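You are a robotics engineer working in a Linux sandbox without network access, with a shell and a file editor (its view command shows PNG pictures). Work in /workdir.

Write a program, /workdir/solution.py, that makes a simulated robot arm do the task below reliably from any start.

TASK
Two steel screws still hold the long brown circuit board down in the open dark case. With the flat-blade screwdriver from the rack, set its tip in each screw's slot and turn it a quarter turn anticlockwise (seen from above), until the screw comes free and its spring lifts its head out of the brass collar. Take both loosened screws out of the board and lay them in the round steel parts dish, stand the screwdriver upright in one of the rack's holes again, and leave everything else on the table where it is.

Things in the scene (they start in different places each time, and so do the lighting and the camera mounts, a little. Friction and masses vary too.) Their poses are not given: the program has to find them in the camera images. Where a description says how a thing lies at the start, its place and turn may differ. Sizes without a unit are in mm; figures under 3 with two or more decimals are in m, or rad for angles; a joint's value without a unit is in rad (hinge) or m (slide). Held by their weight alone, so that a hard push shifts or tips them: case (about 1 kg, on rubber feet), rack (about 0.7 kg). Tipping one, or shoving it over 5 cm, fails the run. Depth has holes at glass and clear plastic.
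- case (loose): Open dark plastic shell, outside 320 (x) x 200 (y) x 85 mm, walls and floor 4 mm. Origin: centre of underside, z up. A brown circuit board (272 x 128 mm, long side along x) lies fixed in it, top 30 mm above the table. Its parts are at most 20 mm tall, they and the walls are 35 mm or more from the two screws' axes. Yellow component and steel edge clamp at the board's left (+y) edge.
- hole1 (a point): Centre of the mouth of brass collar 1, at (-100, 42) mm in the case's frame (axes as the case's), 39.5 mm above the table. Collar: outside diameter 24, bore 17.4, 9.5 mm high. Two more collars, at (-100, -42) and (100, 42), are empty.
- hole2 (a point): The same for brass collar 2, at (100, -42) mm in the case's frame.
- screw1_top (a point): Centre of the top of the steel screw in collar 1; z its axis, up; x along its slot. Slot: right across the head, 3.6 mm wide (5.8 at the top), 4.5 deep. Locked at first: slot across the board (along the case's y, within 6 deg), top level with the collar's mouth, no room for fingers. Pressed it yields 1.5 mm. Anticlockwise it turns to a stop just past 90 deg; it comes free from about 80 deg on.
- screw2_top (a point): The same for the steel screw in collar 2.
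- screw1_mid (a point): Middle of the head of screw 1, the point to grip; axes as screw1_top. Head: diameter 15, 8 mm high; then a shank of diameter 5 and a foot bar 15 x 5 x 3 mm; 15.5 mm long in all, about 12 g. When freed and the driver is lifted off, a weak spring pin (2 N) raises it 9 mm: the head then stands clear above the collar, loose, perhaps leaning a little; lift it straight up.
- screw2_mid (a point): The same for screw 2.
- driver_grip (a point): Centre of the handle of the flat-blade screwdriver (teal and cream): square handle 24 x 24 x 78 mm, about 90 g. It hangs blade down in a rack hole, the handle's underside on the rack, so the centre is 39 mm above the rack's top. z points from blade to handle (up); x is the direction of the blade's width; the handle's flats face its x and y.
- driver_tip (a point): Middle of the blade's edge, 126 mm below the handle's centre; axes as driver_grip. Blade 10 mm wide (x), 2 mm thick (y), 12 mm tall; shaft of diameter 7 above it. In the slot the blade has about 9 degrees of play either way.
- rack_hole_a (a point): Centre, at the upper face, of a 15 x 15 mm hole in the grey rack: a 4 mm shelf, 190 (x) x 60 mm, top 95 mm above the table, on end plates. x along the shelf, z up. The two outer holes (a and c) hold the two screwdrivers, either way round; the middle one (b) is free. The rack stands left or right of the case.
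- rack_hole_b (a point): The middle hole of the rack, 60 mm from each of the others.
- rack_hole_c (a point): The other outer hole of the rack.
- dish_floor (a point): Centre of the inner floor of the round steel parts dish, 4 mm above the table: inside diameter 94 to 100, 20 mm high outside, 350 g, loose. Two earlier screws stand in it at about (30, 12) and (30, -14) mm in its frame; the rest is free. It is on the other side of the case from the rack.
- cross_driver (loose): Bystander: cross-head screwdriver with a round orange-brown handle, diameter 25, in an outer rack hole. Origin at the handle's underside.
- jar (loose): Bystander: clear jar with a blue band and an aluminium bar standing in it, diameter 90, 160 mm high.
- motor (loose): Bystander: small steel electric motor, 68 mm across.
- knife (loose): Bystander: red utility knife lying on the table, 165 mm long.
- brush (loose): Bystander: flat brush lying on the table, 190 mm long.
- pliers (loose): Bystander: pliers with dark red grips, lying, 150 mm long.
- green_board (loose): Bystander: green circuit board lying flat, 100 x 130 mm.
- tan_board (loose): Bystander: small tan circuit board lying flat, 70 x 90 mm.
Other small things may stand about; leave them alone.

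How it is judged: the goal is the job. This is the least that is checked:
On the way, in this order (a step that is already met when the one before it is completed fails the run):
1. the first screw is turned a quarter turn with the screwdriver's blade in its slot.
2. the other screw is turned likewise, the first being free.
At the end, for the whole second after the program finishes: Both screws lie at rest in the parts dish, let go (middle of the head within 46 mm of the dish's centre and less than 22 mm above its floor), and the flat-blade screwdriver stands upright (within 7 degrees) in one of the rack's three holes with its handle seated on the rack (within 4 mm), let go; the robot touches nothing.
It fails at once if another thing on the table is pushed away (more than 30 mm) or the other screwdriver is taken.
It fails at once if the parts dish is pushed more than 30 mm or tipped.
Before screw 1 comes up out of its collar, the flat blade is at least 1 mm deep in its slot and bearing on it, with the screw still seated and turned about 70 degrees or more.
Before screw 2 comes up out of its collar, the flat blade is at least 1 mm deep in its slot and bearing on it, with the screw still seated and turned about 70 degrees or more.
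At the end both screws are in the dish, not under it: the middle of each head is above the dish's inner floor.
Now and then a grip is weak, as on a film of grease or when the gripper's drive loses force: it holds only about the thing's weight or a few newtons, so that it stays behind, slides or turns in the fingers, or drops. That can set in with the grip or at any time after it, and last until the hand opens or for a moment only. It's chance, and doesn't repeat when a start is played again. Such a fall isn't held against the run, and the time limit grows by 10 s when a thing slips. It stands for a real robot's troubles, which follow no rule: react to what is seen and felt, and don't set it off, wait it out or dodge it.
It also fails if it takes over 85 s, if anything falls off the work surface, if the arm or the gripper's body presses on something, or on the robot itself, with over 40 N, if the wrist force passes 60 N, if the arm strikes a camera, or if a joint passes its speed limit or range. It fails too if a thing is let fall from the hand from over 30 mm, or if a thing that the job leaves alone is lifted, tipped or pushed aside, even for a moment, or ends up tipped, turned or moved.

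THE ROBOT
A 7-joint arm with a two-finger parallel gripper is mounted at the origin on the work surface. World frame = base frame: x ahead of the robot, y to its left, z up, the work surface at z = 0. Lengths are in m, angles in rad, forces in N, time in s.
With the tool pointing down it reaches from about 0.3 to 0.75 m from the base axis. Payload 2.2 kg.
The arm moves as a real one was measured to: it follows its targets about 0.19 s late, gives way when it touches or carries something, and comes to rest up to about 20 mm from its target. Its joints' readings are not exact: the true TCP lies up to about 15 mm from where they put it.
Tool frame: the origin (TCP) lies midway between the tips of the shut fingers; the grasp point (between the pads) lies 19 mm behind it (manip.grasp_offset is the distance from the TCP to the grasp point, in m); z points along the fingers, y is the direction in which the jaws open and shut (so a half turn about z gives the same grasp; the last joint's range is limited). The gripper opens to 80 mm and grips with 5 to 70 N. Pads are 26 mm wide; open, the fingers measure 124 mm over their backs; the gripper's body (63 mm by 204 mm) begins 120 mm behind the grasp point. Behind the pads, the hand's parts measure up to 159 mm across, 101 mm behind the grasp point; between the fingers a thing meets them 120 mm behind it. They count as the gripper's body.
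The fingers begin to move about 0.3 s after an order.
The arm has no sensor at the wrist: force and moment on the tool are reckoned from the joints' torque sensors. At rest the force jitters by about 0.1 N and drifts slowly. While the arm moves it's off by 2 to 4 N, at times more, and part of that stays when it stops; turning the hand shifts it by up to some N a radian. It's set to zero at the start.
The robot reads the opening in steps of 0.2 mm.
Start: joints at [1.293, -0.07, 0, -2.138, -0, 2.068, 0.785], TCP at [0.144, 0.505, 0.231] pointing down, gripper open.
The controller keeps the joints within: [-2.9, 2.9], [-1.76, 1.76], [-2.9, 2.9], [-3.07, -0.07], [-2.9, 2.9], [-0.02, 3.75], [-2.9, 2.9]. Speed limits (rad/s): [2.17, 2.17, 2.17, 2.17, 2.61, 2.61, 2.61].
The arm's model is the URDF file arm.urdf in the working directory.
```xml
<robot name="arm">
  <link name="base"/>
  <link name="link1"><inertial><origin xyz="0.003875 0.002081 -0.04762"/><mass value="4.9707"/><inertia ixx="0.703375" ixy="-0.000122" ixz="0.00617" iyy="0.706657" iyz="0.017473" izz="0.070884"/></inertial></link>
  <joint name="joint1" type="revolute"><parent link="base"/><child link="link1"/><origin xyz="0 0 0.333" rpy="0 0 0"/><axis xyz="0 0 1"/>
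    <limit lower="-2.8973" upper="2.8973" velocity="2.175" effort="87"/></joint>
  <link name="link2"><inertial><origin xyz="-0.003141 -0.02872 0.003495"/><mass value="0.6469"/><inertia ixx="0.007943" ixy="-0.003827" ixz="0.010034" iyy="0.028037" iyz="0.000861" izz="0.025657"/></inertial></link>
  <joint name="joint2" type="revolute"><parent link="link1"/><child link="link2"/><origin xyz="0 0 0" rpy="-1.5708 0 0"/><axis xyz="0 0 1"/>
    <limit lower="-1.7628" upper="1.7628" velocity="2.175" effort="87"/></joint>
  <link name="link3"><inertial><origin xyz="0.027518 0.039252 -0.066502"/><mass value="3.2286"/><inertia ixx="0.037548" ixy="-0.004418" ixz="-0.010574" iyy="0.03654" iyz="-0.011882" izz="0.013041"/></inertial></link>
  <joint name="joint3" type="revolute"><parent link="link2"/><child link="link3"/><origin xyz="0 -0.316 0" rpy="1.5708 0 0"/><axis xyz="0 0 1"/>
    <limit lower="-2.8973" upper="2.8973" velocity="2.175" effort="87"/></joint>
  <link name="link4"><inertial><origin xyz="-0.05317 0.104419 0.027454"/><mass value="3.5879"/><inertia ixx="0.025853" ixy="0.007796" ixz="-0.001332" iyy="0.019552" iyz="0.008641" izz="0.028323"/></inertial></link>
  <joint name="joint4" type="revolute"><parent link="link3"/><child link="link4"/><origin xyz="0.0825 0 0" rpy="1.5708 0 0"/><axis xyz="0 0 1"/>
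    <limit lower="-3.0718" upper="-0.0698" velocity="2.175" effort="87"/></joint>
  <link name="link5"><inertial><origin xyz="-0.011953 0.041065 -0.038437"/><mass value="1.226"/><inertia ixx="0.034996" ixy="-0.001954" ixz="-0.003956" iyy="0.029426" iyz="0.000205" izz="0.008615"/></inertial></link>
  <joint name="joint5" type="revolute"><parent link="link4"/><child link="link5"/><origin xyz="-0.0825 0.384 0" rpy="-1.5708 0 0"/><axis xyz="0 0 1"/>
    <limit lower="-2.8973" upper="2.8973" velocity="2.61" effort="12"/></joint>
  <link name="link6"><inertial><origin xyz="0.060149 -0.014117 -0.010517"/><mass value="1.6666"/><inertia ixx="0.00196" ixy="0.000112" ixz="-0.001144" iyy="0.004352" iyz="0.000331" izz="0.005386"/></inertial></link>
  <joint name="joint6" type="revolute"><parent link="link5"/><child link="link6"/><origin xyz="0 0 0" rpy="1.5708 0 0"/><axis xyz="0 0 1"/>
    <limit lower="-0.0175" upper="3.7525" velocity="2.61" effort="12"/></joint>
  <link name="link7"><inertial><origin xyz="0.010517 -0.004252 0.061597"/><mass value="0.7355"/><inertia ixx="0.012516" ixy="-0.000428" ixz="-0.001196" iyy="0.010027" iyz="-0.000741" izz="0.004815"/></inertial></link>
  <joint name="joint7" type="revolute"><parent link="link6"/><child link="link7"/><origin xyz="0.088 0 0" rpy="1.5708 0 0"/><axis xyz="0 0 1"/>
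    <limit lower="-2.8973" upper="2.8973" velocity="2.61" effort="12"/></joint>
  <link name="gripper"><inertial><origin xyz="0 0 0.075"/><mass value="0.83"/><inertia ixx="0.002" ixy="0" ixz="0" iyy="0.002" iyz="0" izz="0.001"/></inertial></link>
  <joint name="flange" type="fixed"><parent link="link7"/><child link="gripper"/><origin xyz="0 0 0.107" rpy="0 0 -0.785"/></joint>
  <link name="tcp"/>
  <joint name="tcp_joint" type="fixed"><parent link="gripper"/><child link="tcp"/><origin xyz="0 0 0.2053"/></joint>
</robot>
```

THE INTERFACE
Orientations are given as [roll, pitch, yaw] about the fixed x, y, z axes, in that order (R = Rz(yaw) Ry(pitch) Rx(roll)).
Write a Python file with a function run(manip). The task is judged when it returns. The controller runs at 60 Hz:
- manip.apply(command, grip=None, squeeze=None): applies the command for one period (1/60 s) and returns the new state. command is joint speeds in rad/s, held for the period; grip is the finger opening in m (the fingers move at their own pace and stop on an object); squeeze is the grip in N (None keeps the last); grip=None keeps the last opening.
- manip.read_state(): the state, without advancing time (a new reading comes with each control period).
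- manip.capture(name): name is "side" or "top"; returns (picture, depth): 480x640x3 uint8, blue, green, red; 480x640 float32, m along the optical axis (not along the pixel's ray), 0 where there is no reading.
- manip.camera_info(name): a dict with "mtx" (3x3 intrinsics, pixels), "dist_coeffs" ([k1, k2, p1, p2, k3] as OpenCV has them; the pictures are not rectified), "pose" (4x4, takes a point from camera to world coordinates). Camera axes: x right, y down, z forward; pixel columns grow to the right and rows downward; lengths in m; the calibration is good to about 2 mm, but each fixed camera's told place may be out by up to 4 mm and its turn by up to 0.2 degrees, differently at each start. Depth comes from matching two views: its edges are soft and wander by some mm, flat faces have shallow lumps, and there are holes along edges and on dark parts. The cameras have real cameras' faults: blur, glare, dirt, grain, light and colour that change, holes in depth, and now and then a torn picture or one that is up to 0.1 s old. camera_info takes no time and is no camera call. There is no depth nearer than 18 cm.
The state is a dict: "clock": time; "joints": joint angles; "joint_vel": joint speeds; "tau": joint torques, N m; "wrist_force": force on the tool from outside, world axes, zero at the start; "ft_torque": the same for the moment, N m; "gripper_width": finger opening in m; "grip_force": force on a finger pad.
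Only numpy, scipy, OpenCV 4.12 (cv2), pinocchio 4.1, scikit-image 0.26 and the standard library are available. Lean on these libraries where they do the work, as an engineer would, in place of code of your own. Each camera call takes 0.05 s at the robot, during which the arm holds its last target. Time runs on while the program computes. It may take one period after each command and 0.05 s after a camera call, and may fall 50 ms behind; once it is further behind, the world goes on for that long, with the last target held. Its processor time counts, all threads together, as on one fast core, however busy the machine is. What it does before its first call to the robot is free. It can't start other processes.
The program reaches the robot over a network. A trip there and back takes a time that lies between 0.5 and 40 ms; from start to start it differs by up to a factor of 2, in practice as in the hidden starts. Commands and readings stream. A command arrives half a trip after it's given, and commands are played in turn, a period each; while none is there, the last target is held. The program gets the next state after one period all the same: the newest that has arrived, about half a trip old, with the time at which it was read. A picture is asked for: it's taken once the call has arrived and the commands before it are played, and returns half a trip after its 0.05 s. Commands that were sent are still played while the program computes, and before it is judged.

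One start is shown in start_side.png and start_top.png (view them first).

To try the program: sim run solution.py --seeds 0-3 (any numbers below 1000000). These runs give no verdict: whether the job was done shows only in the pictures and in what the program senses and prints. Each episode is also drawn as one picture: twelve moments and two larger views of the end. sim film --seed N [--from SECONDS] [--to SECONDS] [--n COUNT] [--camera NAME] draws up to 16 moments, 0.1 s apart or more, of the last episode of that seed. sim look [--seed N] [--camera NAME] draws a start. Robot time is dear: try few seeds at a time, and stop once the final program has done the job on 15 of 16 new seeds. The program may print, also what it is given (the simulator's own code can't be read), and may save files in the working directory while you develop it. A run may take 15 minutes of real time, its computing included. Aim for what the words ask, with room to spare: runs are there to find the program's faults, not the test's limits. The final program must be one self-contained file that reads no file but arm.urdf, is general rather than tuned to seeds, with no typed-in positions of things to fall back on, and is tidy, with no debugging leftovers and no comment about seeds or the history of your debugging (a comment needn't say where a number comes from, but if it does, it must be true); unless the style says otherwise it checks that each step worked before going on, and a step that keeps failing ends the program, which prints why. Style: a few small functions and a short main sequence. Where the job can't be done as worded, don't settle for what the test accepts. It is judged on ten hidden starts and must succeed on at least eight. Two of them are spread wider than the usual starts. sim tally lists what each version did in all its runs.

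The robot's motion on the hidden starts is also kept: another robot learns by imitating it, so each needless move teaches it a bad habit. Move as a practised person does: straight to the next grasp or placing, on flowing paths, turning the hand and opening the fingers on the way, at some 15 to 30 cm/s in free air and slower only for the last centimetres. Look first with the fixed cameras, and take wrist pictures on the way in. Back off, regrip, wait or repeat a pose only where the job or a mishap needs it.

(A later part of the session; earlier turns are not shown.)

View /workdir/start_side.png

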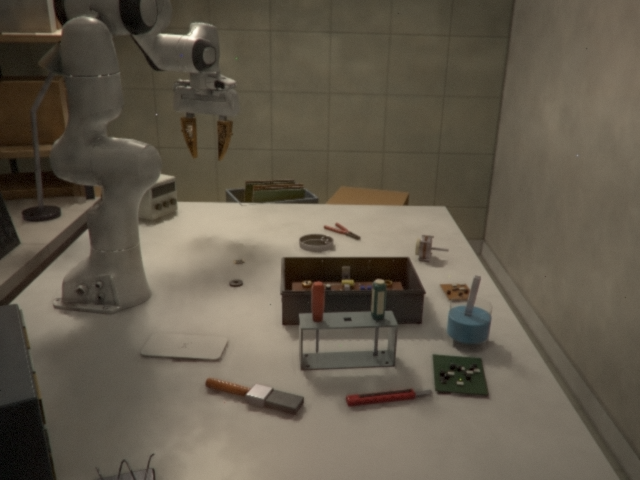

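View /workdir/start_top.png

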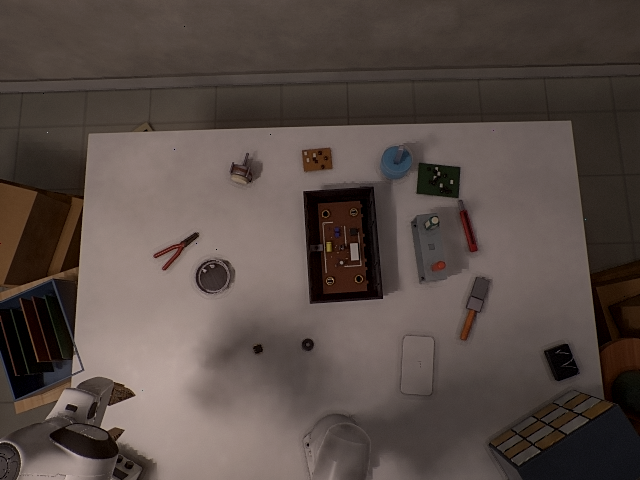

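```bash
cd /workdir && cat p_task.py
```

```bash
cd /workdir && cat p_head.py p_arm.py p_cal.py
```

```bash
cd /workdir && cat p_vis.py wrap.py show.py; ls -lt e | head -30; sim tally
```

```text

# ---------------------------------------------------------------- the job

AJAR = 0.036            # an opening that lets go of the handle and goes round a screw's head
HOVER = 0.048           # the blade waits this far over its goal while the side camera looks
CLEAR = 0.125           # the fingertips cross the case's walls at this height
SLOT_DEPTH = 0.006      # from the collar's mouth to the floor of a pressed screw's slot
TURN = np.radians(106)  # a quarter turn, the blade's play and the slot's scatter


class Screwdriver:
    """Takes the flat screwdriver from the rack, undoes screws with it and puts it back."""

    def __init__(self, arm, cal, scene):
        self.arm, self.cal, self.scene = arm, cal, scene
        self.rest_yaw = scene.rack_yaw + np.pi / 2

    def tip(self):
        return self.cal.driver(self.cal.x, TIP)

    def aim(self, point, yaw):
        self.arm.tool = self.cal.held(self.cal.x, TIP)
        return self.cal.aim(point, yaw, self.arm.tool)

    def gone(self):
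        return self.arm.width < 0.015

    def in_hole(self):
        return apart(self.tip(), self.scene.hole) < 0.008 and self.tip()[2] < RACK_TOP - 0.025

    def stands_in_rack(self):
        """Whether the handle is felt to sit on the shelf or, failing that, shows there as it did at first."""
        cal, hole = self.cal, self.scene.hole
        if self.arm.firm() and abs(cal.driver(cal.x, CENTRE)[2] - hole[2] - 0.039) < 0.003:
            return True
        cal.side.look()
        LOG('like', float(cal.side.likeness(cal.pixels(cal.x, hole + 0.01 * UP), (19, 11))))
        return cal.side.likeness(cal.pixels(cal.x, hole + 0.01 * UP), (19, 11)) > 0.75

    def hover_over_handle(self):
        """Swing round the base to above the handle, and look at the fingers there."""
        arm, cal = self.arm, self.cal
        hover = cal.aim(self.scene.hole + 0.103 * UP, self.rest_yaw)
        over = hover + (0, 0, 0.03, 0)
        middle = (arm.outset() + over) / 2
        middle[:2] *= max(1.0, 0.36 / np.hypot(*middle[:2]))
        arm.move((middle, FAST), (over, FAST), (hover, 0.2))
        cal.side.look()
        cal.see_hand()
        arm.lead_in = [(cal.aim(self.scene.hole + 0.085 * UP, self.rest_yaw), BRISK)]

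    def take(self):
        arm, cal, hole = self.arm, self.cal, self.scene.hole
        arm.opening, arm.squeeze = 0.044, 50.0
        if apart(cal.hand(cal.x, CENTRE), hole) > 0.015:
            self.hover_over_handle()
        else:
            arm.lead_in = []
        arm.move((cal.aim(hole + 0.029 * UP, self.rest_yaw), BRISK), then_open=0.0)
        arm.hold(0.7, until=arm.firm)
        arm.hold(0.07)
        LOG('took', arm.width * 1e3, arm.grip)
        if not (arm.firm() and 0.019 < arm.width < 0.026):
            self.let_go()
            raise Slip("no firm grip on the handle")
        cal.new_grip(hole + 0.039 * UP)
        arm.load = 0.9
        arm.lead_in = [(arm.above(0.02), BRISK), (arm.above(0.15), FAST)]

    def let_go(self):
        arm = self.arm
        arm.tool, arm.load, arm.opening = CENTRE, 0.0, AJAR
        arm.ease_off(0.01 if self.gone() else 0.0)
        arm.release(AJAR)
        arm.lead_in = [(self.cal.aim(self.scene.hole + 0.105 * UP, arm.pose[3]), 0.2)]

    def carry(self, point, yaw):
        """Bring the blade over a point and look at it."""
        arm, hover, firm = self.arm, self.aim(point + HOVER * UP, yaw), []
        def amiss():
            firm.append(arm.firm())
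            return self.gone() or (self.in_hole() and not arm.firm())
        over = np.r_[hover[:2], max(hover[2], arm.outset()[2] - 0.025), yaw]
        legs = [(pose, FAST) for pose in (*self.scene.detour(arm.outset(), over), over)]
        if arm.move(*legs, (hover, 0.2), until=amiss):
            self.leave_in_rack()
        if not all(firm):
            self.cal.doubt_seat(0.002, 0.01, 0.02)
        self.cal.side.look()
        self.cal.see_hand(holding=True)
        LOG('x', self.cal.x * 1e3)

    def leave_in_rack(self):
        """The grip has failed: set the screwdriver down if it is still in its hole."""
        self.arm.brake()
        LOG('carry stopped', self.arm.width * 1e3, self.arm.grip, (self.tip() - self.scene.hole) * 1e3)
        if not self.gone():
            self.lower_into_rack()
        if not self.stands_in_rack():
            raise Failure("the screwdriver fell out of the hand")
        self.let_go()
        raise Slip("the screwdriver keeps slipping out of the grip")

    def feel_for_opening(self):
        """Slide the blade about on what it rests on; True once it drops in, or if it proves to be caught already."""
        arm, start, level = self.arm, self.arm.pose, self.tip()[2]
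        t = np.arange(4 * RATE) / RATE
        strokes = np.c_[(0.003 + 0.001 * t) * np.sin(8 * t), (0.005 + 0.002 * t) * np.sin(3 * t), 0 * t]
        track = []
        def dropped():
            track.append(self.tip())
            return track[-1][2] < level - 0.003
        found = arm.follow(start + np.c_[strokes @ rot_z(start[3]).T, 0 * t], dropped, press=4.5)
        LOG('felt', found, len(track), np.ptp(track @ rot_z(start[3]), axis=0) * 1e3)
        return found or np.ptp(track @ rot_z(start[3])[:, 1]) < 0.013

    def regrip(self):
        """With the blade supported, open the fingers for an instant and close them again."""
        arm = self.arm
        LOG('regrip', arm.width * 1e3, arm.grip)
        arm.ease_off(-0.002)
        arm.opening = 0.04
        arm.hold(0.11)
        arm.opening = 0.0
        arm.hold(0.55)
        self.cal.doubt_seat(0.004, 0.01, 0.04)
        LOG('regripped', arm.width * 1e3, arm.grip)
        if self.gone():
            raise Failure("the screwdriver fell out of the hand")

    def in_slot(self, screw):
        """Learn from the blade's being in a slot, which fixes it closely across and loosely along."""
        cal, axes = self.cal, rot_z(self.arm.pose[3])
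        cal.update(lambda x: (cal.driver(x, TIP) - screw) @ axes, (0, 0, -SLOT_DEPTH), (0.0012, 0.0035, 0.0009))

    def seat(self, screw):
        """Set the blade in the screw's slot; True if it is in."""
        arm, yaw = self.arm, self.scene.case_yaw
        def depth():
            return screw[2] - self.tip()[2]
        def slipping():
            return depth() > SLOT_DEPTH + 0.0025 or not arm.firm()
        touched = arm.move((self.aim(screw + 0.014 * UP, yaw), BRISK), (self.aim(screw - 0.02 * UP, yaw), SLOW),
                           until=lambda: arm.touches() or (depth() > 0.008 and not arm.firm()), ease=0.3)
        slipped = not touched or slipping() or arm.hold(0.2, slipping, press=4.5)
        LOG('pressed', touched, slipped, (self.tip() - screw) * 1e3)
        if not slipped and (depth() > 0.0038 or self.feel_for_opening() and not arm.hold(0.2, slipping, press=4.5)):
            if abs(depth() - SLOT_DEPTH) > 0.0025:
                self.cal.doubt_seat(0.0, 0.01, 0.0)
            self.in_slot(screw)
            return True
        if slipped or slipping():
            self.regrip()
            self.cal.update(lambda x: self.cal.driver(x, TIP)[2:], screw[2] - 0.0025, 0.003)
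        else:
            self.cal.doubt_seat(0.003, 0.003, 0.04)
        return False

    def turn(self, screw):
        """Turn the blade about its tip; if the handle slips on the way, grip it anew and go on."""
        arm, end = self.arm, self.scene.case_yaw + TURN
        for press in (6.0, 6.0, 0.0):
            axis = self.tip()
            def slipping():
                return press and (self.tip()[2] < axis[2] - 0.003 or not arm.firm())
            legs = [(self.aim(axis, yaw), BRISK) for yaw in np.linspace(arm.pose[3], end, 6)[1:]]
            if not arm.move(*legs, until=slipping, press=press, ease=0.3):
                break
            LOG('turn slipped', np.degrees(end - arm.pose[3]), arm.grip)
            if end - arm.pose[3] > np.radians(30):  # later the screw would spring up when the hand opens
                self.regrip()
            self.cal.doubt_seat(0.002, 0.01, 0.02)
            self.in_slot(screw)
        LOG('turned', np.degrees(arm.pose[3] - arm.lag[5] - self.scene.case_yaw), (self.tip() - screw) * 1e3)
        self.in_slot(screw)
        lift = self.aim(self.tip(), end - 0.08)
        arm.lead_in = [(lift + (0, 0, 0.017, 0), 0.04), (lift + (0, 0, HOVER + SLOT_DEPTH, 0), 0.2)]

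    def undo(self, screw):
        for _ in range(3):
            self.carry(screw, self.scene.case_yaw)
            if self.seat(screw):
                return self.turn(screw)
        self.stow()
        raise Slip("the blade does not get into the slot")

    def lower_into_rack(self):
        """Lower the screwdriver along its shaft until it meets something; True if that is deep in the hole."""
        hole, yaw = self.scene.hole, self.arm.pose[3]
        shaft = (self.tip() - self.cal.driver(self.cal.x, CENTRE)) / TIP[2]
        depth = hole[2] - self.tip()[2]
        legs = [(self.aim(hole + d * shaft, yaw), speed) for d, speed in
                ((-0.012, BRISK), (0.008, 0.04), (0.072, BRISK), (0.097, SLOW)) if d > depth]
        self.arm.move(*legs, until=lambda: self.arm.touches() or self.gone(), ease=0.3)
        LOG('lowered', (self.tip() - hole) * 1e3)
        return hole[2] - self.tip()[2] > 0.035

    def stow(self):
        arm, cal, hole = self.arm, self.cal, self.scene.hole
        for attempt in range(4):
            # The side camera sees how the screwdriver leans in the fingers only when it sees them edge on.
            if attempt or cal.cov[HELD, HELD][3, 3] > 0.015 ** 2:
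                self.rest_yaw = self.scene.rack_yaw
            start = arm.outset()
            arm.lead_in.append((np.r_[start[:2], self.aim(hole + 0.025 * UP, start[3])[2], start[3]], 0.2))
            self.carry(hole, self.rest_yaw)
            inside = self.lower_into_rack() or (self.feel_for_opening() and self.lower_into_rack())
            if inside and self.stands_in_rack():
                return self.let_go()
            cal.doubt_seat(0.003, 0.01, 0.04)
        raise Failure("the screwdriver does not go back into the rack")

    def undo_all(self, screws):
        left = list(screws)
        for _ in range(4):
            try:
                self.take()
                while left:
                    self.undo(left[0])
                    left.pop(0)
                return self.stow()
            except Slip as slip:
                trouble = slip
                LOG('slip', slip)
        raise Failure(trouble)


class Picker:
    """Carries loosened screws to the dish."""

    def __init__(self, arm, cal, scene, top):
        self.arm, self.cal, self.scene, self.top = arm, cal, scene, top
        self.known = list(scene.screws)  # places where a change in the picture is no fallen screw
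        self.left_at = None              # where the fingers last had the screw, or tried for it

    def fingertips(self):
        return self.cal.hand(self.cal.x, CENTRE)

    def empty(self):
        return self.arm.width < 0.0068 and self.arm.grip < 0.5

    def approach(self, point, yaw):
        """Legs from wherever the hand is, over the case's walls, down to just above a point."""
        start, near = self.arm.outset(), self.cal.aim(point + 0.022 * UP, yaw)
        if apart(start, near) < 0.015 and start[2] < near[2]:
            return []
        over = self.cal.aim(np.r_[point[:2], max(CLEAR, start[2] - 0.04)], yaw)
        return [(pose, FAST) for pose in (*self.scene.detour(start, over), over)] + [(near, 0.2)]

    def grasp(self, point, yaw):
        """Close the fingers with their tips at the point; True if a thing of a screw's size is between them."""
        arm, cal = self.arm, self.cal
        point, yaw = self.scene.roomy_place(point, yaw)
        if self.scene.clearance(point, yaw) < 0.1:
            raise Failure("a screw lies where the fingers have no room")
        arm.opening, arm.squeeze, self.left_at = AJAR, 6.0, point
        blocked = arm.move(*self.approach(point, yaw), (cal.aim(point, yaw), CAREFUL), then_open=0.006,
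                           until=lambda: self.fingertips()[2] < point[2] + 0.03 and arm.touches())
        if blocked:
            if self.fingertips()[2] > point[2] + 0.007:
                arm.ease_off(0.012)
                return False
            arm.opening = 0.006
            arm.ease_off(0.002)
        arm.hold(0.7, until=arm.firm)
        arm.hold(0.2)
        LOG('grasp', blocked, arm.width * 1e3, arm.grip, arm.lag[:3] * 1e3, yaw)
        return 0.007 < arm.width < 0.018

    def deliver(self, spot):
        """Lay the held screw down at the spot; False if the grip fails at the outset or loses it on the way."""
        arm, cal, start, goal = self.arm, self.cal, self.arm.pose, spot + 0.011 * UP
        def amiss():
            rising = apart(arm.pose, start) < 0.002 and arm.pose[2] < start[2] + 0.015
            return self.empty() or (rising and (not arm.firm() or arm.lag[2] > 0.006))
        if amiss():
            return False
        goal, yaw = self.scene.roomy_place(goal, start[3])
        arm.lead_in = [(arm.above(0.012), CAREFUL), (arm.above(CLEAR - start[2]), FAST)]
        stopped = arm.move(*self.approach(goal, yaw), (cal.aim(goal, yaw), CAREFUL), until=amiss, then_open=0.026)
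        LOG('deliver', stopped, arm.width * 1e3, arm.grip, arm.lag[:3] * 1e3, yaw)
        self.left_at = self.fingertips()
        if np.linalg.norm(self.left_at - spot) < 0.025 or not stopped:
            return True
        arm.brake()
        if not self.empty():
            arm.move((start, CAREFUL))
        return False

    def look_from_aside(self, point):
        """Take the arm out of the top camera's view of the case and of a point, and look."""
        arm = self.arm
        bearing, ahead = np.arctan2(point[1], point[0]), np.arctan2(self.scene.case[1], self.scene.case[0])
        aside = rot_z(ahead - 0.85 * np.sign(bearing - ahead)) @ (0.45, 0.0, 0.23)
        arm.move((arm.above(max(0.0, 0.21 - arm.pose[2])), FAST), (np.r_[aside, arm.pose[3]], FAST))
        self.top.look(steady=True)

    def find_fallen(self, near):
        """Where to put the fingertips for the screw that fell near a point."""
        top, scene = self.top, self.scene
        change = small_changes(top)
        v, u = np.nonzero((change == cv2.dilate(change, np.ones((7, 7)))) & (change > 1.9))
        found = []
        for pixel, strength in zip(np.c_[u, v], change[v, u]):
            floor = scene.floor(top.on_plane(pixel, BOARD_TOP))
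            point = top.on_plane(pixel, floor + 0.008) - 0.005 * UP
            known = apart(point, np.array(self.known)).min() < 0.012 or apart(point, scene.hole) < 0.04
            if not known and apart(point, near) < 0.3:
                found.append((strength / (1 + (apart(point, near) / 0.25) ** 2), point))
        LOG('found', near, *[x for f in sorted(found, key=lambda f: -f[0])[:3] for x in f])
        if not found:
            raise Failure("a screw fell and cannot be found")
        return max(found, key=lambda f: f[0])[1]

    def remove(self, screw, spot):
        """Take a screw to the dish; False if it turns out to be still locked."""
        arm, point, yaw = self.arm, screw + 0.0025 * UP, self.arm.pose[3]
        for attempt in range(6):
            felt = self.grasp(point, yaw)
            done = felt and self.deliver(spot)
            if not felt and self.empty():
                self.known.append(point)
            arm.release(0.026 if done else AJAR)
            stayed = felt and np.linalg.norm(self.left_at - point) < 0.02
            if not done and (not stayed or attempt % 3 == 2):
                self.look_from_aside(self.left_at)
                if not collar_filled(self.top, screw):
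                    point = self.find_fallen(self.left_at)
                    if apart(point, self.scene.dish) < 0.042:
                        done, spot = True, point
                elif attempt == 0 and not felt:
                    return False
                yaw = yaw if felt else (yaw + 1.2) % 2.4
            if done:
                self.known.append(spot)
                arm.lead_in = [(arm.above(max(0.0, CLEAR - arm.pose[2])), FAST)]
                return True
        raise Failure("a screw cannot be brought to the dish")


def run(manip):
    try:
        top, side = Camera(manip, "top"), Camera(manip, "side")
        arm = Arm(manip)
        scene, cal = Scene(top), Calibration(arm, side)
        cal.see_scene(scene)
        cal.see_hand()
        driver, picker = Screwdriver(arm, cal, scene), Picker(arm, cal, scene, top)
        todo = list(zip(scene.screws, scene.spots))
        for _ in range(2):
            driver.undo_all([screw for screw, _ in todo])
            todo = [(screw, spot) for screw, spot in todo if not picker.remove(screw, spot)]
            if not todo:
                arm.move()  # what is left of the lead-in: up from the dish
                print("Both screws are in the dish and the screwdriver is back in the rack.")
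                DEV(arm, cal, scene, top)
                return
        raise Failure("a screw does not come free")
    except Failure as failure:
        print("Stopped:", failure)
```

```text
"""Undo two quarter-turn screws, lay them in the parts dish and put the screwdriver back.

The top camera gives the scene. The side camera and every contact tell where the hand really is.
"""
import itertools

import cv2
import numpy as np
import pinocchio as pin

cv2.setNumThreads(1)
UP = np.array([0.0, 0.0, 1.0])
BOARD_TOP, COLLAR_TOP, RIM_TOP, RACK_TOP = 0.03, 0.0395, 0.085, 0.095
COLLARS = np.array([(x, y, COLLAR_TOP) for x, y in ((-0.1, 0.042), (0.1, -0.042), (-0.1, -0.042), (0.1, 0.042))])


class Failure(Exception):
    """A step keeps failing."""


class Slip(Exception):
    """The screwdriver has to be gripped anew."""


def rot_z(angle):
    return pin.rpy.rpyToMatrix(0.0, 0.0, angle)


def box(length, width, z0, z1):
    return np.array(list(itertools.product((-length / 2, length / 2), (-width / 2, width / 2), (z0, z1))))


def border(length, width, z):
    corners = box(length, width, z, z)[[0, 2, 6, 4]]
    return np.vstack(np.linspace(corners, np.roll(corners, 1, 0), 40))


def disc(radius, z=0.0):
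    a = np.linspace(0, 2 * np.pi, 16, endpoint=False)
    return np.c_[radius * np.cos(a), radius * np.sin(a), np.full(16, z)]


def apart(a, b):
    """Horizontal distance."""
    return np.linalg.norm(a[..., :2] - b[..., :2], axis=-1)


# ---------------------------------------------------------------- the arm

MODEL = pin.buildModelFromUrdf("arm.urdf")
MODEL.gravity.setZero()
MODEL.armature = np.array([0.2, 0.3, 0.2, 0.25, 0.07, 0.07, 0.06])
DATA = MODEL.createData()
TCP, FLANGE = MODEL.getFrameId("tcp"), MODEL.getFrameId("gripper")
START = np.array([1.293, -0.07, 0.0, -2.138, 0.0, 2.068, 0.785])
RATE, DELAY = 60, 4
FAST, BRISK, CAREFUL, SLOW = 0.28, 0.12, 0.05, 0.025
JOINT_PACE = np.array([1.0, 0.85, 1.0, 0.85, 1.0, 0.85, 1.4])
# The arm's springs, dampers, friction and sag, identified from recorded motion.
JOINT_SPRING, HAND_SPRING = np.diag([40, 30, 50, 25, 35, 25, 10]), np.diag([400] * 3 + [15] * 3)
JOINT_DAMPER, HAND_DAMPER = np.diag([5.3, 6.5, 6.1, 5.6, 3.1, 2.4, 1.15]), np.diag([37] * 3 + [2] * 3)
FRICTION = np.array([0.93, 1.2, 0.78, 0.95, 0.83, 0.72, 0.52])
SAG, EXTRA_WEIGHT = np.array([-0.27, -0.37, 0.25, -0.26, -0.04, -0.27, -0.035]), 2.93


def forward(q):
    pin.forwardKinematics(MODEL, DATA, q)
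    return pin.updateFramePlacement(MODEL, DATA, TCP).copy()


def jacobian(q, frame):
    return pin.computeFrameJacobian(MODEL, DATA, q, frame, pin.LOCAL_WORLD_ALIGNED)


def inverse(q, pose, rounds=2):
    """Joints for the pose (x, y, z, yaw) with the tool pointing down and joint 3 at rest."""
    goal, used = pin.rpy.rpyToMatrix(np.pi, 0.0, pose[3]), [0, 1, 3, 4, 5, 6]
    q, place = q.copy(), pose[:3].copy()
    reach = 0.088 + np.sqrt(0.705 ** 2 - (place[2] - 0.021) ** 2)  # short of a straight elbow
    place[:2] *= min(1.0, reach / np.hypot(*place[:2]))
    for _ in range(rounds):
        now = forward(q)
        error = np.r_[place - now.translation, pin.log3(goal @ now.rotation.T)]
        q[used] += np.clip(np.linalg.solve(jacobian(q, TCP)[:, used], error), -0.4, 0.4)
    return q


class Arm:
    """Tracks poses (x, y, z, yaw) of the TCP, as the joints' readings put it, and cancels lag and friction."""

    def __init__(self, manip):
        self.manip, self.state = manip, manip.read_state()
        self.pose = np.r_[forward(START).translation, START[0]]
        self.stride = np.zeros(4)           # the pose's last change
        self.plan = [START] * (DELAY + 1)   # the joints planned lately
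        self.target = START.copy()          # the controller's own target
        self.speed, self.rub, self.trim = np.zeros((3, 7))  # planned speed, friction torque, integral torque
        self.tool = np.zeros(3)             # the working point in the hand's frame
        self.lag = np.zeros(6)              # how far the working point is behind the plan
        self.felt = np.zeros((20, 3))       # lately: planned height, lag in height, upward force
        self.lead_in = []                   # legs with which the next move begins
        self.opening, self.squeeze, self.load, self.press = 0.08, 20.0, 0.0, 0.0

    joints = property(lambda self: self.state["joints"])
    width = property(lambda self: self.state["gripper_width"])
    grip = property(lambda self: self.state["grip_force"])

    def step(self, pose, press=0.0):
        """One period towards the pose. With `press` it leaves the height free and bears down with so many N."""
        q = inverse(self.plan[-1], pose)
        speed = (q - self.plan[-1]) * RATE
        accel = np.clip((speed - self.speed) * RATE, -10, 10)
        flange, tip = jacobian(q, FLANGE), jacobian(q, TCP)
        tip[:3] -= pin.skew(forward(q).rotation @ self.tool) @ tip[3:]
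        spring = JOINT_SPRING + flange.T @ HAND_SPRING @ flange
        damper = JOINT_DAMPER + flange.T @ HAND_DAMPER @ flange
        error = self.plan[-1 - DELAY] - self.joints
        self.lag = tip @ error
        upward = np.linalg.pinv(tip)[:, 2]
        yielded = upward * self.lag[2] * (press > 0)
        error = error - yielded
        self.press += 0.3 * (press - self.press)
        heading = speed + 8 * error - 0.001 * press * upward
        self.rub += 0.4 * (0.9 * FRICTION * np.tanh(heading / 0.008) - self.rub)
        self.trim = np.clip(self.trim + 2 * spring @ error / RATE, -0.6 * FRICTION, 0.6 * FRICTION)
        torque = (pin.rnea(MODEL, DATA, q, speed, accel) + damper @ (speed + accel / RATE / 2) + 0.3 * spring @ error
                  + self.rub + self.trim + SAG + flange[2] * (EXTRA_WEIGHT + self.load) - tip[2] * self.press)
        command = np.clip((q - yielded + np.linalg.solve(spring, torque) - self.target) * RATE, -2, 2)
        self.target += command / RATE
        self.pose, self.stride, self.speed, self.plan = pose, pose - self.pose, speed, self.plan[1:] + [q]
        self.state = self.manip.apply(command, self.opening, self.squeeze)
        self.felt = np.vstack([self.felt[1:], (pose[2], self.lag[2], self.state["wrist_force"][2])])

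    def follow(self, poses, until=None, press=0.0):
        """Step through the poses; True if `until` cut that short."""
        for pose in poses:
            self.step(pose, press)
            if until and until():
                return True
        return False

    def hold(self, seconds, until=None, press=0.0):
        return self.follow([self.pose] * round(seconds * RATE), until, press)

    def move(self, *legs, until=None, press=0.0, ease=0.4, then_open=None):
        """Flow through the legs, each (pose, m/s), rounding the corners; True if `until` cut that short.

        The fingers are late to obey, so they are sent to `then_open` shortly before the end."""
        path, q = [self.pose], self.plan[-1]
        for pose, speed in [*self.lead_in, *legs]:
            before, q = q, inverse(q, pose, 8)
            seconds = max(np.linalg.norm((pose - path[-1])[:3]) / speed, (abs(q - before) / JOINT_PACE).max())
            path += list(np.linspace(path[-1], pose, int(seconds * RATE) + 2)[1:])
        self.lead_in = []
        window = np.hanning(int(ease * RATE) + 2)
        padded = np.pad(path, ((len(window) - 2,) * 2, (0, 0)), "edge")
        poses = np.transpose([np.convolve(column, window / window.sum(), "valid") for column in padded.T])
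        if self.follow(poses[:-15], until, press):
            return True
        self.opening = self.opening if then_open is None else then_open
        return self.follow([*poses[-15:], *poses[-1:].repeat(DELAY * (not press), 0)], until, press)

    def brake(self):
        """Come smoothly to rest after a move was cut short in free air."""
        self.follow(self.pose + np.cumsum(np.linspace(1, 0, 12))[:, None] * self.stride)
        self.hold(0.2)

    def ease_off(self, rise=0.0):
        """Stop pushing on what the hand has met: plan for the height it really has, plus `rise`."""
        height = forward(self.joints).translation[2] + rise
        self.move((self.above(height - self.pose[2]), BRISK), ease=0.05)

    def outset(self):
        """The pose at which the lead-in ends."""
        return self.lead_in[-1][0] if self.lead_in else self.pose

    def above(self, height):
        return self.pose + (0, 0, height, 0)

    def touches(self):
        """Whether the way down is blocked: the hand stalls, and a force or a lag builds up."""
        height, lag, force = self.felt.T
        due = height[-5 - DELAY] - height[-2 - DELAY]
        stalled = due > 0.0006 and lag[-4] - lag[-1] > 0.65 * due
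        jolt = force[-2:].min() - np.median(force[:-6])
        return lag[-1] < (-0.008 if not stalled else -0.001 if jolt > 2.5 else -0.0035)

    def firm(self):
        return self.grip > 0.6 * self.squeeze

    def release(self, opening):
        self.opening = opening
        if not self.hold(1.2, until=lambda: self.width > opening - 0.004 and self.grip < 0.5):
            raise Failure("the fingers do not come free")


# ---------------------------------------------------------------- where the hand really is

# A finger's profile, as (thickness, z) in the hand's frame; the screwdriver about its handle's centre, z to the tip.
FINGER = [(0, 0), (0.001, 0), (0.0135, -0.025), (0.025, -0.05), (0.035, -0.085), (0.038, -0.1215), (0, -0.1215)]
HANDLE = np.vstack([box(0.022, 0.013, -0.035, 0.038), box(0.013, 0.022, -0.035, 0.038)])
SHAFT = box(0.0055, 0.0055, 0.042, 0.12)
CENTRE, TIP = np.zeros(3), np.array([0.0, 0.0, 0.126])
OFFSETS, BASE, VIEW, HELD = slice(0, 7), slice(7, 10), slice(10, 16), slice(16, 20)


class Calibration:
    """Kalman filter of the joints' offsets, of the base's and the side camera's errors against the top
    camera, and of the screwdriver's seat in the hand (its centre and its lean between the pads)."""

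    def __init__(self, arm, side):
        self.arm, self.side = arm, side
        self.x = np.zeros(20)
        self.cov = np.diag([0.005] * 7 + [0.003, 0.003, 0.001] + [0.003] * 3 + [0.002] * 3 + [0.0] * 4) ** 2

    def hand(self, x, points, q=None):
        frame = forward((self.arm.joints if q is None else q) + x[OFFSETS])
        return points @ frame.rotation.T + frame.translation + x[BASE]

    def held(self, x, points):
        return points @ pin.rpy.rpyToMatrix(0.0, x[HELD][3], 0.0).T + x[HELD][:3]

    def driver(self, x, points):
        return self.hand(x, self.held(x, points))

    def pixels(self, x, points):
        return self.side.project(points + x[VIEW][:3] + np.cross(x[VIEW][3:], points - self.side.pose[:3, 3]))

    def linearise(self, model):
        now = model(self.x)
        return now, np.transpose([(model(self.x + dx) - now) / 1e-5 for dx in 1e-5 * np.eye(len(self.x))])

    def update(self, model, value, sigma):
        """Learn that model(x) is `value`; a surprising value counts for less."""
        now, slope = self.linearise(model)
        miss = value - now
        spread = slope @ self.cov @ slope.T + np.eye(len(now)) * np.square(sigma)
        surprise = miss @ np.linalg.solve(spread, miss)
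        LOG('upd', miss * (1e3 if np.max(sigma) < .05 else 1), np.sqrt(np.diag(spread)) * (1e3 if np.max(sigma) < .05 else 1), surprise)
        gain = self.cov @ slope.T @ np.linalg.inv(spread * max(1.0, surprise / 12))
        self.x, self.cov = self.x + gain @ miss, self.cov - gain @ slope @ self.cov

    def doubt_seat(self, shift, slide, lean):
        """The screwdriver may have moved in the fingers by about this much."""
        self.cov[HELD, HELD] += np.diag([shift, 0.0001, slide, lean]) ** 2

    def new_grip(self, centre):
        """The hand has closed on the screwdriver, which stands upright with its handle's centre as given."""
        self.x[HELD] = self.cov[HELD] = self.cov[:, HELD] = 0.0
        self.doubt_seat(0.02, 0.03, 0.03)
        self.update(lambda x: self.driver(x, CENTRE), centre, (0.0012, 0.001, 0.0005))
        along_pads = rot_z(self.arm.pose[3])[:, :1]
        self.update(lambda x: (self.driver(x, TIP) - self.driver(x, CENTRE)) @ along_pads, 0.0, 0.001)

    def see(self, place, shapes, sigma, covers=()):
        """Find the shapes, which place(x, points) puts in the world, in the side picture and learn from it."""
        def centre(x):
            return self.pixels(x, place(x, np.vstack(shapes))).mean(0)
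        now, slope = self.linearise(centre)
        spread = slope @ self.cov @ slope.T + 0.5 * np.eye(2)
        edges = outline([self.pixels(self.x, place(self.x, shape)) for shape in shapes],
                        [self.pixels(self.x, self.hand(self.x, cover)) for cover in covers])
        shift, strength = match(self.side, edges, min(12, round(1 + 3 * spread.max() ** 0.5)), np.linalg.inv(spread))
        LOG('see', shift, strength, pic=(self.side, edges[0] + shift))
        self.update(centre, now + shift, sigma)

    def see_scene(self, scene):
        shell = np.vstack([box(0.324, 0.204, RIM_TOP, RIM_TOP), box(0.32, 0.2, 0.0, 0.0)])
        self.see(lambda x, points: scene.on_case(points), [shell], (0.3, 0.5))
        self.see(lambda x, points: scene.on_rack(points), [box(0.19, 0.06, 0.091, RACK_TOP)], (0.5, 0.8))

    def see_hand(self, holding=False):
        fingers = [np.array([(x, sign * (self.arm.width / 2 + y), z) for y, z in FINGER for x in (-0.013, 0.013)])
                   for sign in (1, -1)]
        edge_on = abs(np.sin(self.arm.pose[3])) < 0.7
        body = [box(0.04, 0.19, -0.2, -0.13)] if edge_on else []
        self.see(self.hand, fingers, (0.35, 1.2 if edge_on else 0.6), fingers + body)
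        if holding:
            near = [min(fingers, key=lambda finger: self.hand(self.x, finger)[:, 1].mean())]
            self.see(self.driver, [HANDLE], (0.4, 5.0), near)
            self.see(self.driver, [SHAFT], (0.5, 5.0))

    def aim(self, point, yaw, tool=CENTRE):
        """The pose to command so that the point `tool` of the hand really gets to `point`."""
        pose, q = np.r_[point, yaw], self.arm.plan[-1]
        for rounds in (8, 2, 2):
            q = inverse(q, pose, rounds)
            pose[:3] += point - self.hand(self.x, tool, q)
        return pose
```

```text

# ---------------------------------------------------------------- pictures

class Camera:
    """A fixed camera with its first and its latest picture."""

    def __init__(self, manip, name):
        info = manip.camera_info(name)
        self.manip, self.name = manip, name
        self.mtx, self.dist, self.pose = info["mtx"], info["dist_coeffs"], info["pose"]
        self.look(steady=True)
        self.first = self.image

    def look(self, steady=False):
        """Take a picture; a steady one is the median of three, which is rid of grain and of a torn frame."""
        pictures, depths = zip(*(self.manip.capture(self.name) for _ in range(3 if steady else 1)))
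        a, b, c = pictures if steady else pictures * 3
        self.image, self.depth = np.float32(np.clip(c, np.minimum(a, b), np.maximum(a, b))), depths[-1]
        smooth = cv2.GaussianBlur(self.image, (0, 0), 0.6)
        self.slopes = [cv2.Sobel(smooth, cv2.CV_32F, dx, 1 - dx, ksize=1) for dx in (1, 0)]

    def project(self, points):
        local = (points - self.pose[:3, 3]) @ self.pose[:3, :3]
        xy = local[..., :2] / local[..., 2:]
        r2 = (xy ** 2).sum(-1, keepdims=True)
        k1, k2, _, _, k3 = self.dist
        return xy * (1 + r2 * (k1 + r2 * (k2 + r2 * k3))) * np.diag(self.mtx)[:2] + self.mtx[:2, 2]

    def on_plane(self, pixel, z):
        xy = cv2.undistortPoints(np.float64(pixel).reshape(1, 1, 2), self.mtx, self.dist)[0, 0]
        ray = self.pose[:3, :3] @ np.r_[xy, 1.0]
        return self.pose[:3, 3] + ray * (z - self.pose[2, 3]) / ray[2]

    def colours(self, points):
        return sample(self.image, self.project(points))

    def heights(self):
        """Height above the table at each pixel; holes take their neighbours' value."""
        v, u = np.indices(self.depth.shape)
        rays = np.dstack([u, v, np.ones_like(u)]) @ (self.pose[2, :3] @ np.linalg.inv(self.mtx))
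        valid = np.float32(self.depth > 0)
        z = np.float32(self.pose[2, 3] + rays * self.depth) * valid
        return np.where(valid, z, cv2.blur(z, (9, 9)) / np.maximum(cv2.blur(valid, (9, 9)), 1e-3))

    def likeness(self, pixel, size):
        """How much the patch about a pixel looks as it did at first, give or take a small shift (1: the same)."""
        then = cv2.getRectSubPix(self.first, size, tuple(pixel))
        now = cv2.getRectSubPix(self.image, (size[0] + 6, size[1] + 4), tuple(pixel))
        return cv2.matchTemplate(now, then, cv2.TM_CCOEFF_NORMED).max()


def sample(image, pixels):
    values = cv2.remap(image, np.float32(pixels).reshape(-1, pixels.shape[-2], 2), None, cv2.INTER_CUBIC)
    return values.reshape(pixels.shape[:-1] + image.shape[2:])


def outline(shapes, covers=()):
    """Points and normals along the convex hulls of projected shapes, less what the covers hide."""
    points, normals = [], []
    for shape in shapes:
        hull = cv2.convexHull(np.float32(shape))[:, 0]
        for a, b in zip(hull, np.roll(hull, -1, 0)):
            length = np.linalg.norm(b - a)
            count = round(length / 1.5)
            points += [a + (b - a) * (i + 0.5) / count for i in range(count)]
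            normals += count * [np.array([b[1] - a[1], a[0] - b[0]]) / max(length, 1e-6)]
    hulls = [cv2.convexHull(np.float32(cover)) for cover in covers]
    seen = [all(cv2.pointPolygonTest(h, (float(u), float(v)), True) < 0.1 for h in hulls) for u, v in points]
    return np.float32(points)[seen], np.float32(normals)[seen]


def match(camera, edges, reach, prior=np.zeros((2, 2))):
    """The pixel shift that lays the edges best on the picture's, and their mean strength there.

    `prior` is the inverse covariance of the shift."""
    points, normals = edges
    best = np.zeros(2)
    for span, step in ((reach, 1.0), (0.75, 0.25), (0.125, 0.125)):
        steps = np.arange(-span, span + step / 2, step)
        shifts = best + np.array(list(itertools.product(steps, steps)))
        du, dv = (sample(slope, points + shifts[:, None]) for slope in camera.slopes)
        across = du * normals[:, :1] + dv * normals[:, 1:]
        scores = (np.einsum("spc,spc->sp", across, across) ** 0.25).sum(1) - 2 * (shifts @ prior * shifts).sum(1)
        best = shifts[scores.argmax()]
    return best, scores.max() / len(points)


# ---------------------------------------------------------------- the scene, from the top camera

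CELL = 0.004
GRID = np.stack(np.meshgrid(np.arange(0.15, 0.95, CELL), np.arange(-0.64, 0.64, CELL), indexing="ij"), -1)


def plan_view(top, image, z):
    """The picture redrawn on the table's grid, true for things at height z."""
    return sample(image, top.project(np.dstack([GRID, np.full(GRID.shape[:2], z)])))


def peak(score, z):
    return np.r_[GRID.reshape(-1, 2)[score.argmax()], z]


def find_rectangle(evidence, length, width):
    """Centre and turn of the rectangle that is fullest of evidence and emptiest around."""
    x, y = np.mgrid[-52:53, -52:53] * CELL
    found = []
    for yaw in np.radians(np.arange(-60, 61, 4)):
        along, across = x * np.cos(yaw) + y * np.sin(yaw), y * np.cos(yaw) - x * np.sin(yaw)
        outside = np.maximum(abs(along) - length / 2, abs(across) - width / 2)
        inner, rim = outside < 0, (outside >= 0) & (outside < 0.02)
        score = cv2.filter2D(np.float32(evidence), -1, inner / inner.sum() - rim / rim.sum())
        found.append((score.max(), peak(score, 0.0), yaw))
    return max(found, key=lambda f: f[0])[1:]


def fit_edges(top, shapes, centre, yaw):
    """Refine the place and turn of a thing on the table from the edges of its flat shapes."""
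    z = shapes[0][0, 2]
    for reach, turns in ((3, (-4, -2, 0, 2, 4)), (1, (-1, 0, 1))):
        yaws = yaw + np.radians(turns)
        fits = [match(top, outline([top.project(s @ rot_z(a).T + centre) for s in shapes]), reach) for a in yaws]
        scores = [score for _, score in fits]
        shift, yaw = fits[np.argmax(scores)][0], yaws[np.argmax(scores)]
        centre = top.on_plane(top.project(centre + z * UP) + shift, z) - z * UP
    LOG('strength', float(max(scores)))
    if max(scores) < 3:
        raise Failure("the top camera does not show the case and the rack clearly")
    bend, slope, _ = np.polyfit(yaws - yaws[1], scores, 2)
    return centre, np.clip(yaws[1] - slope / (2 * bend), yaws[0], yaws[2]) if bend < 0 else yaw


def find_case(top):
    grey = plan_view(top, top.image, RIM_TOP).mean(-1)
    dark = 1 - np.clip(grey / np.median(grey), 0.4, 0.9)
    rough = find_rectangle(dark + 0.2 * (plan_view(top, top.heights(), RIM_TOP) > 0.015), 0.324, 0.204)
    rings = [disc(radius) + collar for collar in COLLARS for radius in (0.0087, 0.012)]
    board, rim = box(0.272, 0.128, BOARD_TOP, BOARD_TOP), box(0.325, 0.205, RIM_TOP, RIM_TOP)
    return fit_edges(top, [board, rim, *rings], *rough)


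def find_rack(top, case, case_yaw):
    level = plan_view(top, top.heights(), RACK_TOP)
    beside = abs((GRID - case[:2]) @ rot_z(case_yaw)[:2, 1]) > 0.11
    rough = find_rectangle((level > 0.075) & (level < 0.19) & beside, 0.19, 0.06)
    return fit_edges(top, [box(0.19, 0.06, RACK_TOP, RACK_TOP), box(0.015, 0.015, RACK_TOP, RACK_TOP)], *rough)


def find_flat_driver(top, holes):
    """Where the flat screwdriver stands on the shelf: under the handle that is less red, by its cream cap."""
    def redness(hole):
        blue, green, red = top.colours(disc(0.006, 0.078) + hole).mean(0)
        return (red - green) / (blue + green + red + 30)
    steps = np.arange(-0.005, 0.0051, 0.0005)
    places = min(holes, key=redness) + np.array(list(itertools.product(steps, steps, [0])))
    cap, rim = (top.colours(places[:, None] + disc(radius, 0.078))[..., 2].mean(1) for radius in (0.006, 0.0115))
    return places[(cap - rim).argmax()]


def find_dish(top, allowed):
    """Centre of the floor of the low thing that has the most complete ring of edges of the dish's size."""
    grey = cv2.GaussianBlur(np.log(plan_view(top, top.image, 0.015).mean(-1).clip(0) + 10), (0, 0), 0.8)
    slope = cv2.Sobel(grey, cv2.CV_32F, 0, 1) + 1j * cv2.Sobel(grey, cv2.CV_32F, 1, 0)
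    doubled = slope ** 2 / (abs(slope) ** 2 + 0.2)
    x, y = np.mgrid[-16:17, -16:17] * CELL
    ring = np.exp(-((np.hypot(x, y) - 0.05) / 0.004) ** 2 + 2j * np.arctan2(y, x))
    score = sum(cv2.filter2D(np.float32(part(doubled)), -1, part(ring)) for part in (np.real, np.imag))
    low = cv2.blur(plan_view(top, top.heights(), 0.015), (15, 15)) < 0.025
    return peak(score * low * allowed, 0.004)


def free_spots(top, dish):
    """Two places in the dish, away from the bright screws that are in it already."""
    ring = disc(0.03)
    shine = top.colours(dish + 0.012 * UP + ring).mean(-1)
    taken = np.maximum(shine - np.median(shine), 0) ** 2 @ ring
    return [dish + rot_z(np.arctan2(taken[1], taken[0])) @ (-0.008, y, 0) for y in (0.015, -0.015)]


def find_jar(top):
    """Centre of the jar's foot, from its blue band."""
    colours = plan_view(top, top.image, 0.06)
    blue, green, red = np.moveaxis(colours / np.median(colours, (0, 1)), -1, 0)
    blueness = np.clip((np.minimum(blue, 1.5 * green) - red) / (blue + red + 0.3), 0, 0.3)
    return peak(cv2.GaussianBlur(blueness * (plan_view(top, top.heights(), 0.06) > -0.02), (0, 0), 6), 0.0)


def collar_filled(top, collar):
    """A screw's head is brighter than the board about it, an empty bore darker."""
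    bore, board = (top.colours(collar + ring)[:, 1] for ring in (disc(0.0052, 0.002), disc(0.018, -0.009)))
    return bore.mean() > np.median(board)


def small_changes(top):
    """Per pixel, how much new detail there is since the first picture, against the usual amount nearby."""
    def blur(image, sigma):
        return cv2.GaussianBlur(image, (0, 0), sigma)
    now, then = (blur(image, 0.8) - blur(image, 3) for image in (top.image, top.first))
    new = blur(((now - then * blur(now * then, 6) / (blur(then * then, 6) + 1)) ** 2).mean(-1), 1.8)
    share = new / (new + 0.05 * blur((then ** 2).mean(-1), 1.8) + 1e-3)
    clear_of_arm = cv2.dilate(top.heights(), np.ones((35, 35))) < 0.22
    return (np.log1p(new) - blur(np.log1p(new), 10)) * share * clear_of_arm


class Scene:
    """Where things are at the start."""

    def __init__(self, top):
        self.case, self.case_yaw = find_case(top)
        self.rack, self.rack_yaw = find_rack(top, self.case, self.case_yaw)
        self.screws = self.on_case(COLLARS[:2])
        holes = self.on_rack(np.array([(-0.06, 0, RACK_TOP), (0.06, 0, RACK_TOP)]))
        self.hole = find_flat_driver(top, holes)
        self.dish = find_dish(top, (GRID[..., 1] - self.case[1]) * np.sign(self.case[1] - self.rack[1]) > 0.1)
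        self.spots = free_spots(top, self.dish)
        jar = find_jar(top)
        self.tall = [(max(holes, key=lambda hole: apart(hole, self.hole)), 0.06), (jar, 0.1)]  # and the berth of each
        self.obstacles = np.vstack([
            self.on_case(border(0.312, 0.192, RIM_TOP)), self.on_case(border(0.272, 0.128, BOARD_TOP)),
            *(disc(0.012) + collar for collar in self.on_case(COLLARS)), disc(0.053, 0.016) + self.dish,
            self.on_rack(border(0.19, 0.06, RACK_TOP)), *(disc(0.015, 0.08) + hole for hole in holes),
            disc(0.05, 0.21) + jar])
        LOG('scene', self.case, self.case_yaw, self.rack, self.rack_yaw, self.hole, self.dish)

    def on_case(self, points):
        return points @ rot_z(self.case_yaw).T + self.case

    def on_rack(self, points):
        return points @ rot_z(self.rack_yaw).T + self.rack

    def floor(self, point):
        """Height of the board, the case's floor or the table under a point."""
        local = abs((point - self.case) @ rot_z(self.case_yaw))[:2]
        return BOARD_TOP if all(local < (0.136, 0.064)) else 0.004 if all(local < (0.16, 0.1)) else 0.0

    def detour(self, start, end):
        """Poses to pass through so that the way between two poses keeps off the other screwdriver and the jar."""
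        way = end - start
        for centre, berth in self.tall:
            share = (centre - start[:3])[:2] @ way[:2] / (way[:2] @ way[:2] + 1e-9)
            nearest = start + share * way
            if 0.1 < share < 0.9 and apart(nearest, centre) < berth:
                return [np.r_[centre[:2] + (nearest[:2] - centre[:2]) * berth / apart(nearest, centre), nearest[2:]]]
        return []

    def clearance(self, point, yaw):
        """Room between the obstacles and the half-open hand with its fingertips at a point (1: ample)."""
        x, y, rise = ((self.obstacles - point) @ rot_z(yaw)).T
        half_width = np.where(rise < 0.11, 0.013, 0.04)
        half_length = np.where(rise < 0.11, np.minimum(0.02 + 0.48 * rise, 0.057), 0.102)
        gaps = np.maximum(abs(x) - half_width, abs(y) - half_length) / np.where(rise < 0.11, 0.008, 0.03)
        return min(gaps[rise > 0].min(), 1.0)

    def roomy_place(self, point, yaw):
        """Fingertips' place and turn, as near to those given as leaves the hand room; it may shift along the pads."""
        if self.clearance(point, yaw) == 1:
            return point, yaw
        turns = [turn for turn in self.case_yaw + np.radians(range(-90, 220, 10)) if -0.6 < turn < 2.55]
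        options = [(point + rot_z(turn)[:, 0] * shift, turn) for turn in turns for shift in np.arange(-3, 4) * 0.003]
        return max(options, key=lambda o: self.clearance(*o) - 0.1 * abs(o[1] - yaw) - 40 * apart(o[0], point))


import pickle as _pk, traceback as _tb
np.set_printoptions(precision=3, suppress=True, linewidth=200)
_R = dict(steps=[], pics=[], log=[], fits=[])
def LOG(*a, pic=None):
    t = _R['m'].read_state()['clock']
    _R['log'].append('%.2f ' % t + ' '.join(('%.3f' % x if isinstance(x, float) else str(x)) for x in a))
    if pic: _R['fits'].append((len(_R['pics']) - 1, pic[1]))
class _M:
    def __init__(s, m): s.m = m; s.grasp_offset = m.grasp_offset
    def read_state(s): return s.m.read_state()
    def camera_info(s, n): return s.m.camera_info(n)
    def capture(s, n):
        r = s.m.capture(n); _R['pics'].append((n, r[0], r[1].astype('f2') if len(_R['pics']) < 6 else None, s.m.read_state())); return r
    def apply(s, c, g=None, q=None):
        a = _R['arm']; f = a.firm() and a.opening < .01
        if _R.get('q', 0) > 0 and not a.firm() and a.opening < .01: LOG('WEAK', a.grip)
        _R['q'] = f
        g = INJECT(s.m.read_state(), g)
        st = s.m.apply(c, g, q); a = _R['arm']; _R['steps'].append((st, c, a.pose, a.lag, a.tool)); return st
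_run, _init = run, Arm.__init__
def _i(s, m): _init(s, m); _R['arm'] = s
Arm.__init__ = _i
def run(m):
    _R['m'] = m
    try: _run(_M(m))
    except Exception: print(_tb.format_exc())
    k = '%d' % (m.camera_info('top')['pose'][0, 3] * 1e7)
    _R['info'] = {n: m.camera_info(n) for n in ('top', 'side')}; del _R['m'], _R['arm']
    print('KEY', k); print('\n'.join(l for l in _R['log'] if l.split()[1] not in ('see', 'upd', 'x', 'scene', 'strength')))
    _pk.dump(_R, open('e/r%s.pkl' % k, 'wb'))
def DEV(arm, cal, scene, top):
    LOG('DONE')
    if TOUCH:
        p = scene.on_case(np.array([-0.1, -0.005, 0.03])); arm.opening = 0.0; y = scene.case_yaw
        arm.move((cal.aim(p + .1 * UP, y), .28), (cal.aim(p + .014 * UP, y), .2))
        arm.move((cal.aim(p - .01 * UP, y), .015), until=arm.touches); LOG('ZTOUCH', (cal.hand(cal.x, CENTRE) - p) * 1e3)
    b = np.arctan2(scene.dish[1], scene.dish[0])
    arm.move((arm.above(.23 - arm.pose[2]), .3), (np.r_[rot_z(b + .7 * np.sign(b)) @ (.42, 0, .23), 1.], .35)); top.look(True)
TOUCH = 0
def INJECT(st, g): return g
import sys,pickle
exec(open('p_head.py').read()+open('p_arm.py').read())
from plot import plot
R=pickle.load(open('e/r%s.pkl'%sys.argv[1],'rb'))
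S=R['steps'];g=lambda k:np.array([s[0][k] for s in S]);t=g('clock')
a,b=(float(sys.argv[2]),float(sys.argv[3])) if len(sys.argv)>2 else (0,999)
k=(t>a)&(t<b)
print('\n'.join(l for l in R['log'] if a<float(l.split()[0])<b))
tool=S[np.flatnonzero(k)[-1]][4]
p=np.array([forward(s[0]['joints']).act(tool) for s in S])*1e3;lag=np.array([s[3] for s in S])*1e3
pr=p[k]-p[k][np.argmin(p[k][:,2])]
plot(t[k],[('p',pr.clip(-15,15) if b-a<15 else p[k]),('lag',lag[k,:3]),('rot',lag[k,3:]),('F',g('wrist_force')[k]),('Mz',g('ft_torque')[k,2]),('w,f',np.c_[g('gripper_width')*1e3,g('grip_force')][k]),('cmd',np.array([s[1] for s in S])[k])],'a.png',H=160)
O=[]
for i in sorted({i for i,_ in R['fits']})[1:]:
    P=[f for j,f in R['fits'] if j==i];al=np.vstack(P);c=np.round((al.min(0)+al.max(0))/2);sz=np.array((66,130));Z=4
    im=cv2.getRectSubPix(R['pics'][i][1],(66,130),tuple(map(float,c))).astype('f4');im=cv2.resize((255*(im/np.percentile(im,98)).clip(0,1)**.7).astype('u1'),None,fx=Z,fy=Z,interpolation=cv2.INTER_CUBIC);raw=im.copy()
    for f,col in zip(P,[(0,255,0),(255,0,255),(0,0,255)]*3):
        for u in (f-c+sz/2)*Z: cv2.circle(im,(int(u[0]),int(u[1])),1,col,-1)
    O.append(np.vstack([raw,im]))
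cv2.imwrite('b.png',np.hstack(O))
total 462248
-rw-r--r-- 1 agent agent 17334158 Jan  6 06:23 r3891117.pkl
-rw-r--r-- 1 agent agent 17240939 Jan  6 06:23 r3598895.pkl
-rw-r--r-- 1 agent agent 18797754 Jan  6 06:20 r3879731.pkl
-rw-r--r-- 1 agent agent 16621104 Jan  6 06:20 r3687505.pkl
-rw-r--r-- 1 agent agent 17159450 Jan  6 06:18 r3896966.pkl
-rw-r--r-- 1 agent agent 17187878 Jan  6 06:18 r3800277.pkl
-rw-r--r-- 1 agent agent 17057815 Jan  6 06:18 r3584844.pkl
-rw-r--r-- 1 agent agent 18677492 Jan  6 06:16 r3555807.pkl
-rw-r--r-- 1 agent agent 17673177 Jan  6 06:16 r3718268.pkl
-rw-r--r-- 1 agent agent 17623365 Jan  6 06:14 r3647931.pkl
-rw-r--r-- 1 agent agent 17555668 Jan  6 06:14 r3477415.pkl
-rw-r--r-- 1 agent agent 17628642 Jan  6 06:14 r3888975.pkl
-rw-r--r-- 1 agent agent 17560418 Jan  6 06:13 r3834931.pkl
-rw-r--r-- 1 agent agent 33040283 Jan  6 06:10 r3457879.pkl
-rw-r--r-- 1 agent agent 24334651 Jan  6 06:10 r3593997.pkl
-rw-r--r-- 1 agent agent 17827180 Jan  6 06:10 r3559183.pkl
-rw-r--r-- 1 agent agent 17899826 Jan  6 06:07 r3728567.pkl
-rw-r--r-- 1 agent agent 18240463 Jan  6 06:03 r3632236.pkl
-rw-r--r-- 1 agent agent 20067640 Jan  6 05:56 r3604226.pkl
-rw-r--r-- 1 agent agent 19986840 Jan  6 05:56 r3856261.pkl
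-rw-r--r-- 1 agent agent 20059662 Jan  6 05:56 r3767021.pkl
-rw-r--r-- 1 agent agent 19987308 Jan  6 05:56 r3564883.pkl
-rw-r--r-- 1 agent agent 18080602 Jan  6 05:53 r3585895.pkl
-rw-r--r-- 1 agent agent   421090 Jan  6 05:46 ex2.pkl
-rw-r--r-- 1 agent agent 35224067 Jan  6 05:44 ex1.pkl
versions 1-5: 19 runs
version 6, dev.py: 4 runs, on seeds 1-4; peak wrist force 13 N, highest fall 1 mm, largest shift of a thing to be left alone 7 mm
version 7, dev.py: 4 runs, on seeds 5-8; peak wrist force 50 N, highest fall 29 mm, largest shift of a thing to be left alone 4 mm
version 8, dev1.py: 4 runs, on seeds 6-9; peak wrist force 18 N, highest fall 80 mm, largest shift of a thing to be left alone 0 mm
version 9, dev1.py: 3 runs, on seeds 6-8; peak wrist force 11 N, highest fall 80 mm, largest shift of a thing to be left alone 0 mm
version 10, dev.py: 8 runs, on seeds 10-17; peak wrist force 13 N, highest fall 0 mm, largest shift of a thing to be left alone 0 mm
version 11, dev2.py: 8 runs, on seeds 10-17; peak wrist force 11 N, highest fall 22 mm, largest shift of a thing to be left alone 4 mm
version 12, dev2.py: 3 runs, on seeds 10-11,15; peak wrist force 18 N, highest fall 21 mm, largest shift of a thing to be left alone 0 mm
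version 13, dev2.py: 1 runs, on seeds 15; peak wrist force 18 N, highest fall 13 mm, largest shift of a thing to be left alone 0 mm
version 14, dev.py: 3 runs, on seeds 18-20; peak wrist force 9 N, highest fall 0 mm, largest shift of a thing to be left alone 0 mm
version 15, dev2.py: 2 runs, on seeds 12,15; peak wrist force 16 N, highest fall 19 mm, largest shift of a thing to be left alone 0 mm
version 16, solution.py as it stands: 8 runs, on seeds 100-107; peak wrist force 12 N, highest fall 10 mm, largest shift of a thing to be left alone 118 mm
version 17, dev.py: 2 runs, on seeds 102,104; peak wrist force 12 N, highest fall 9 mm, largest shift of a thing to be left alone 118 mm
```

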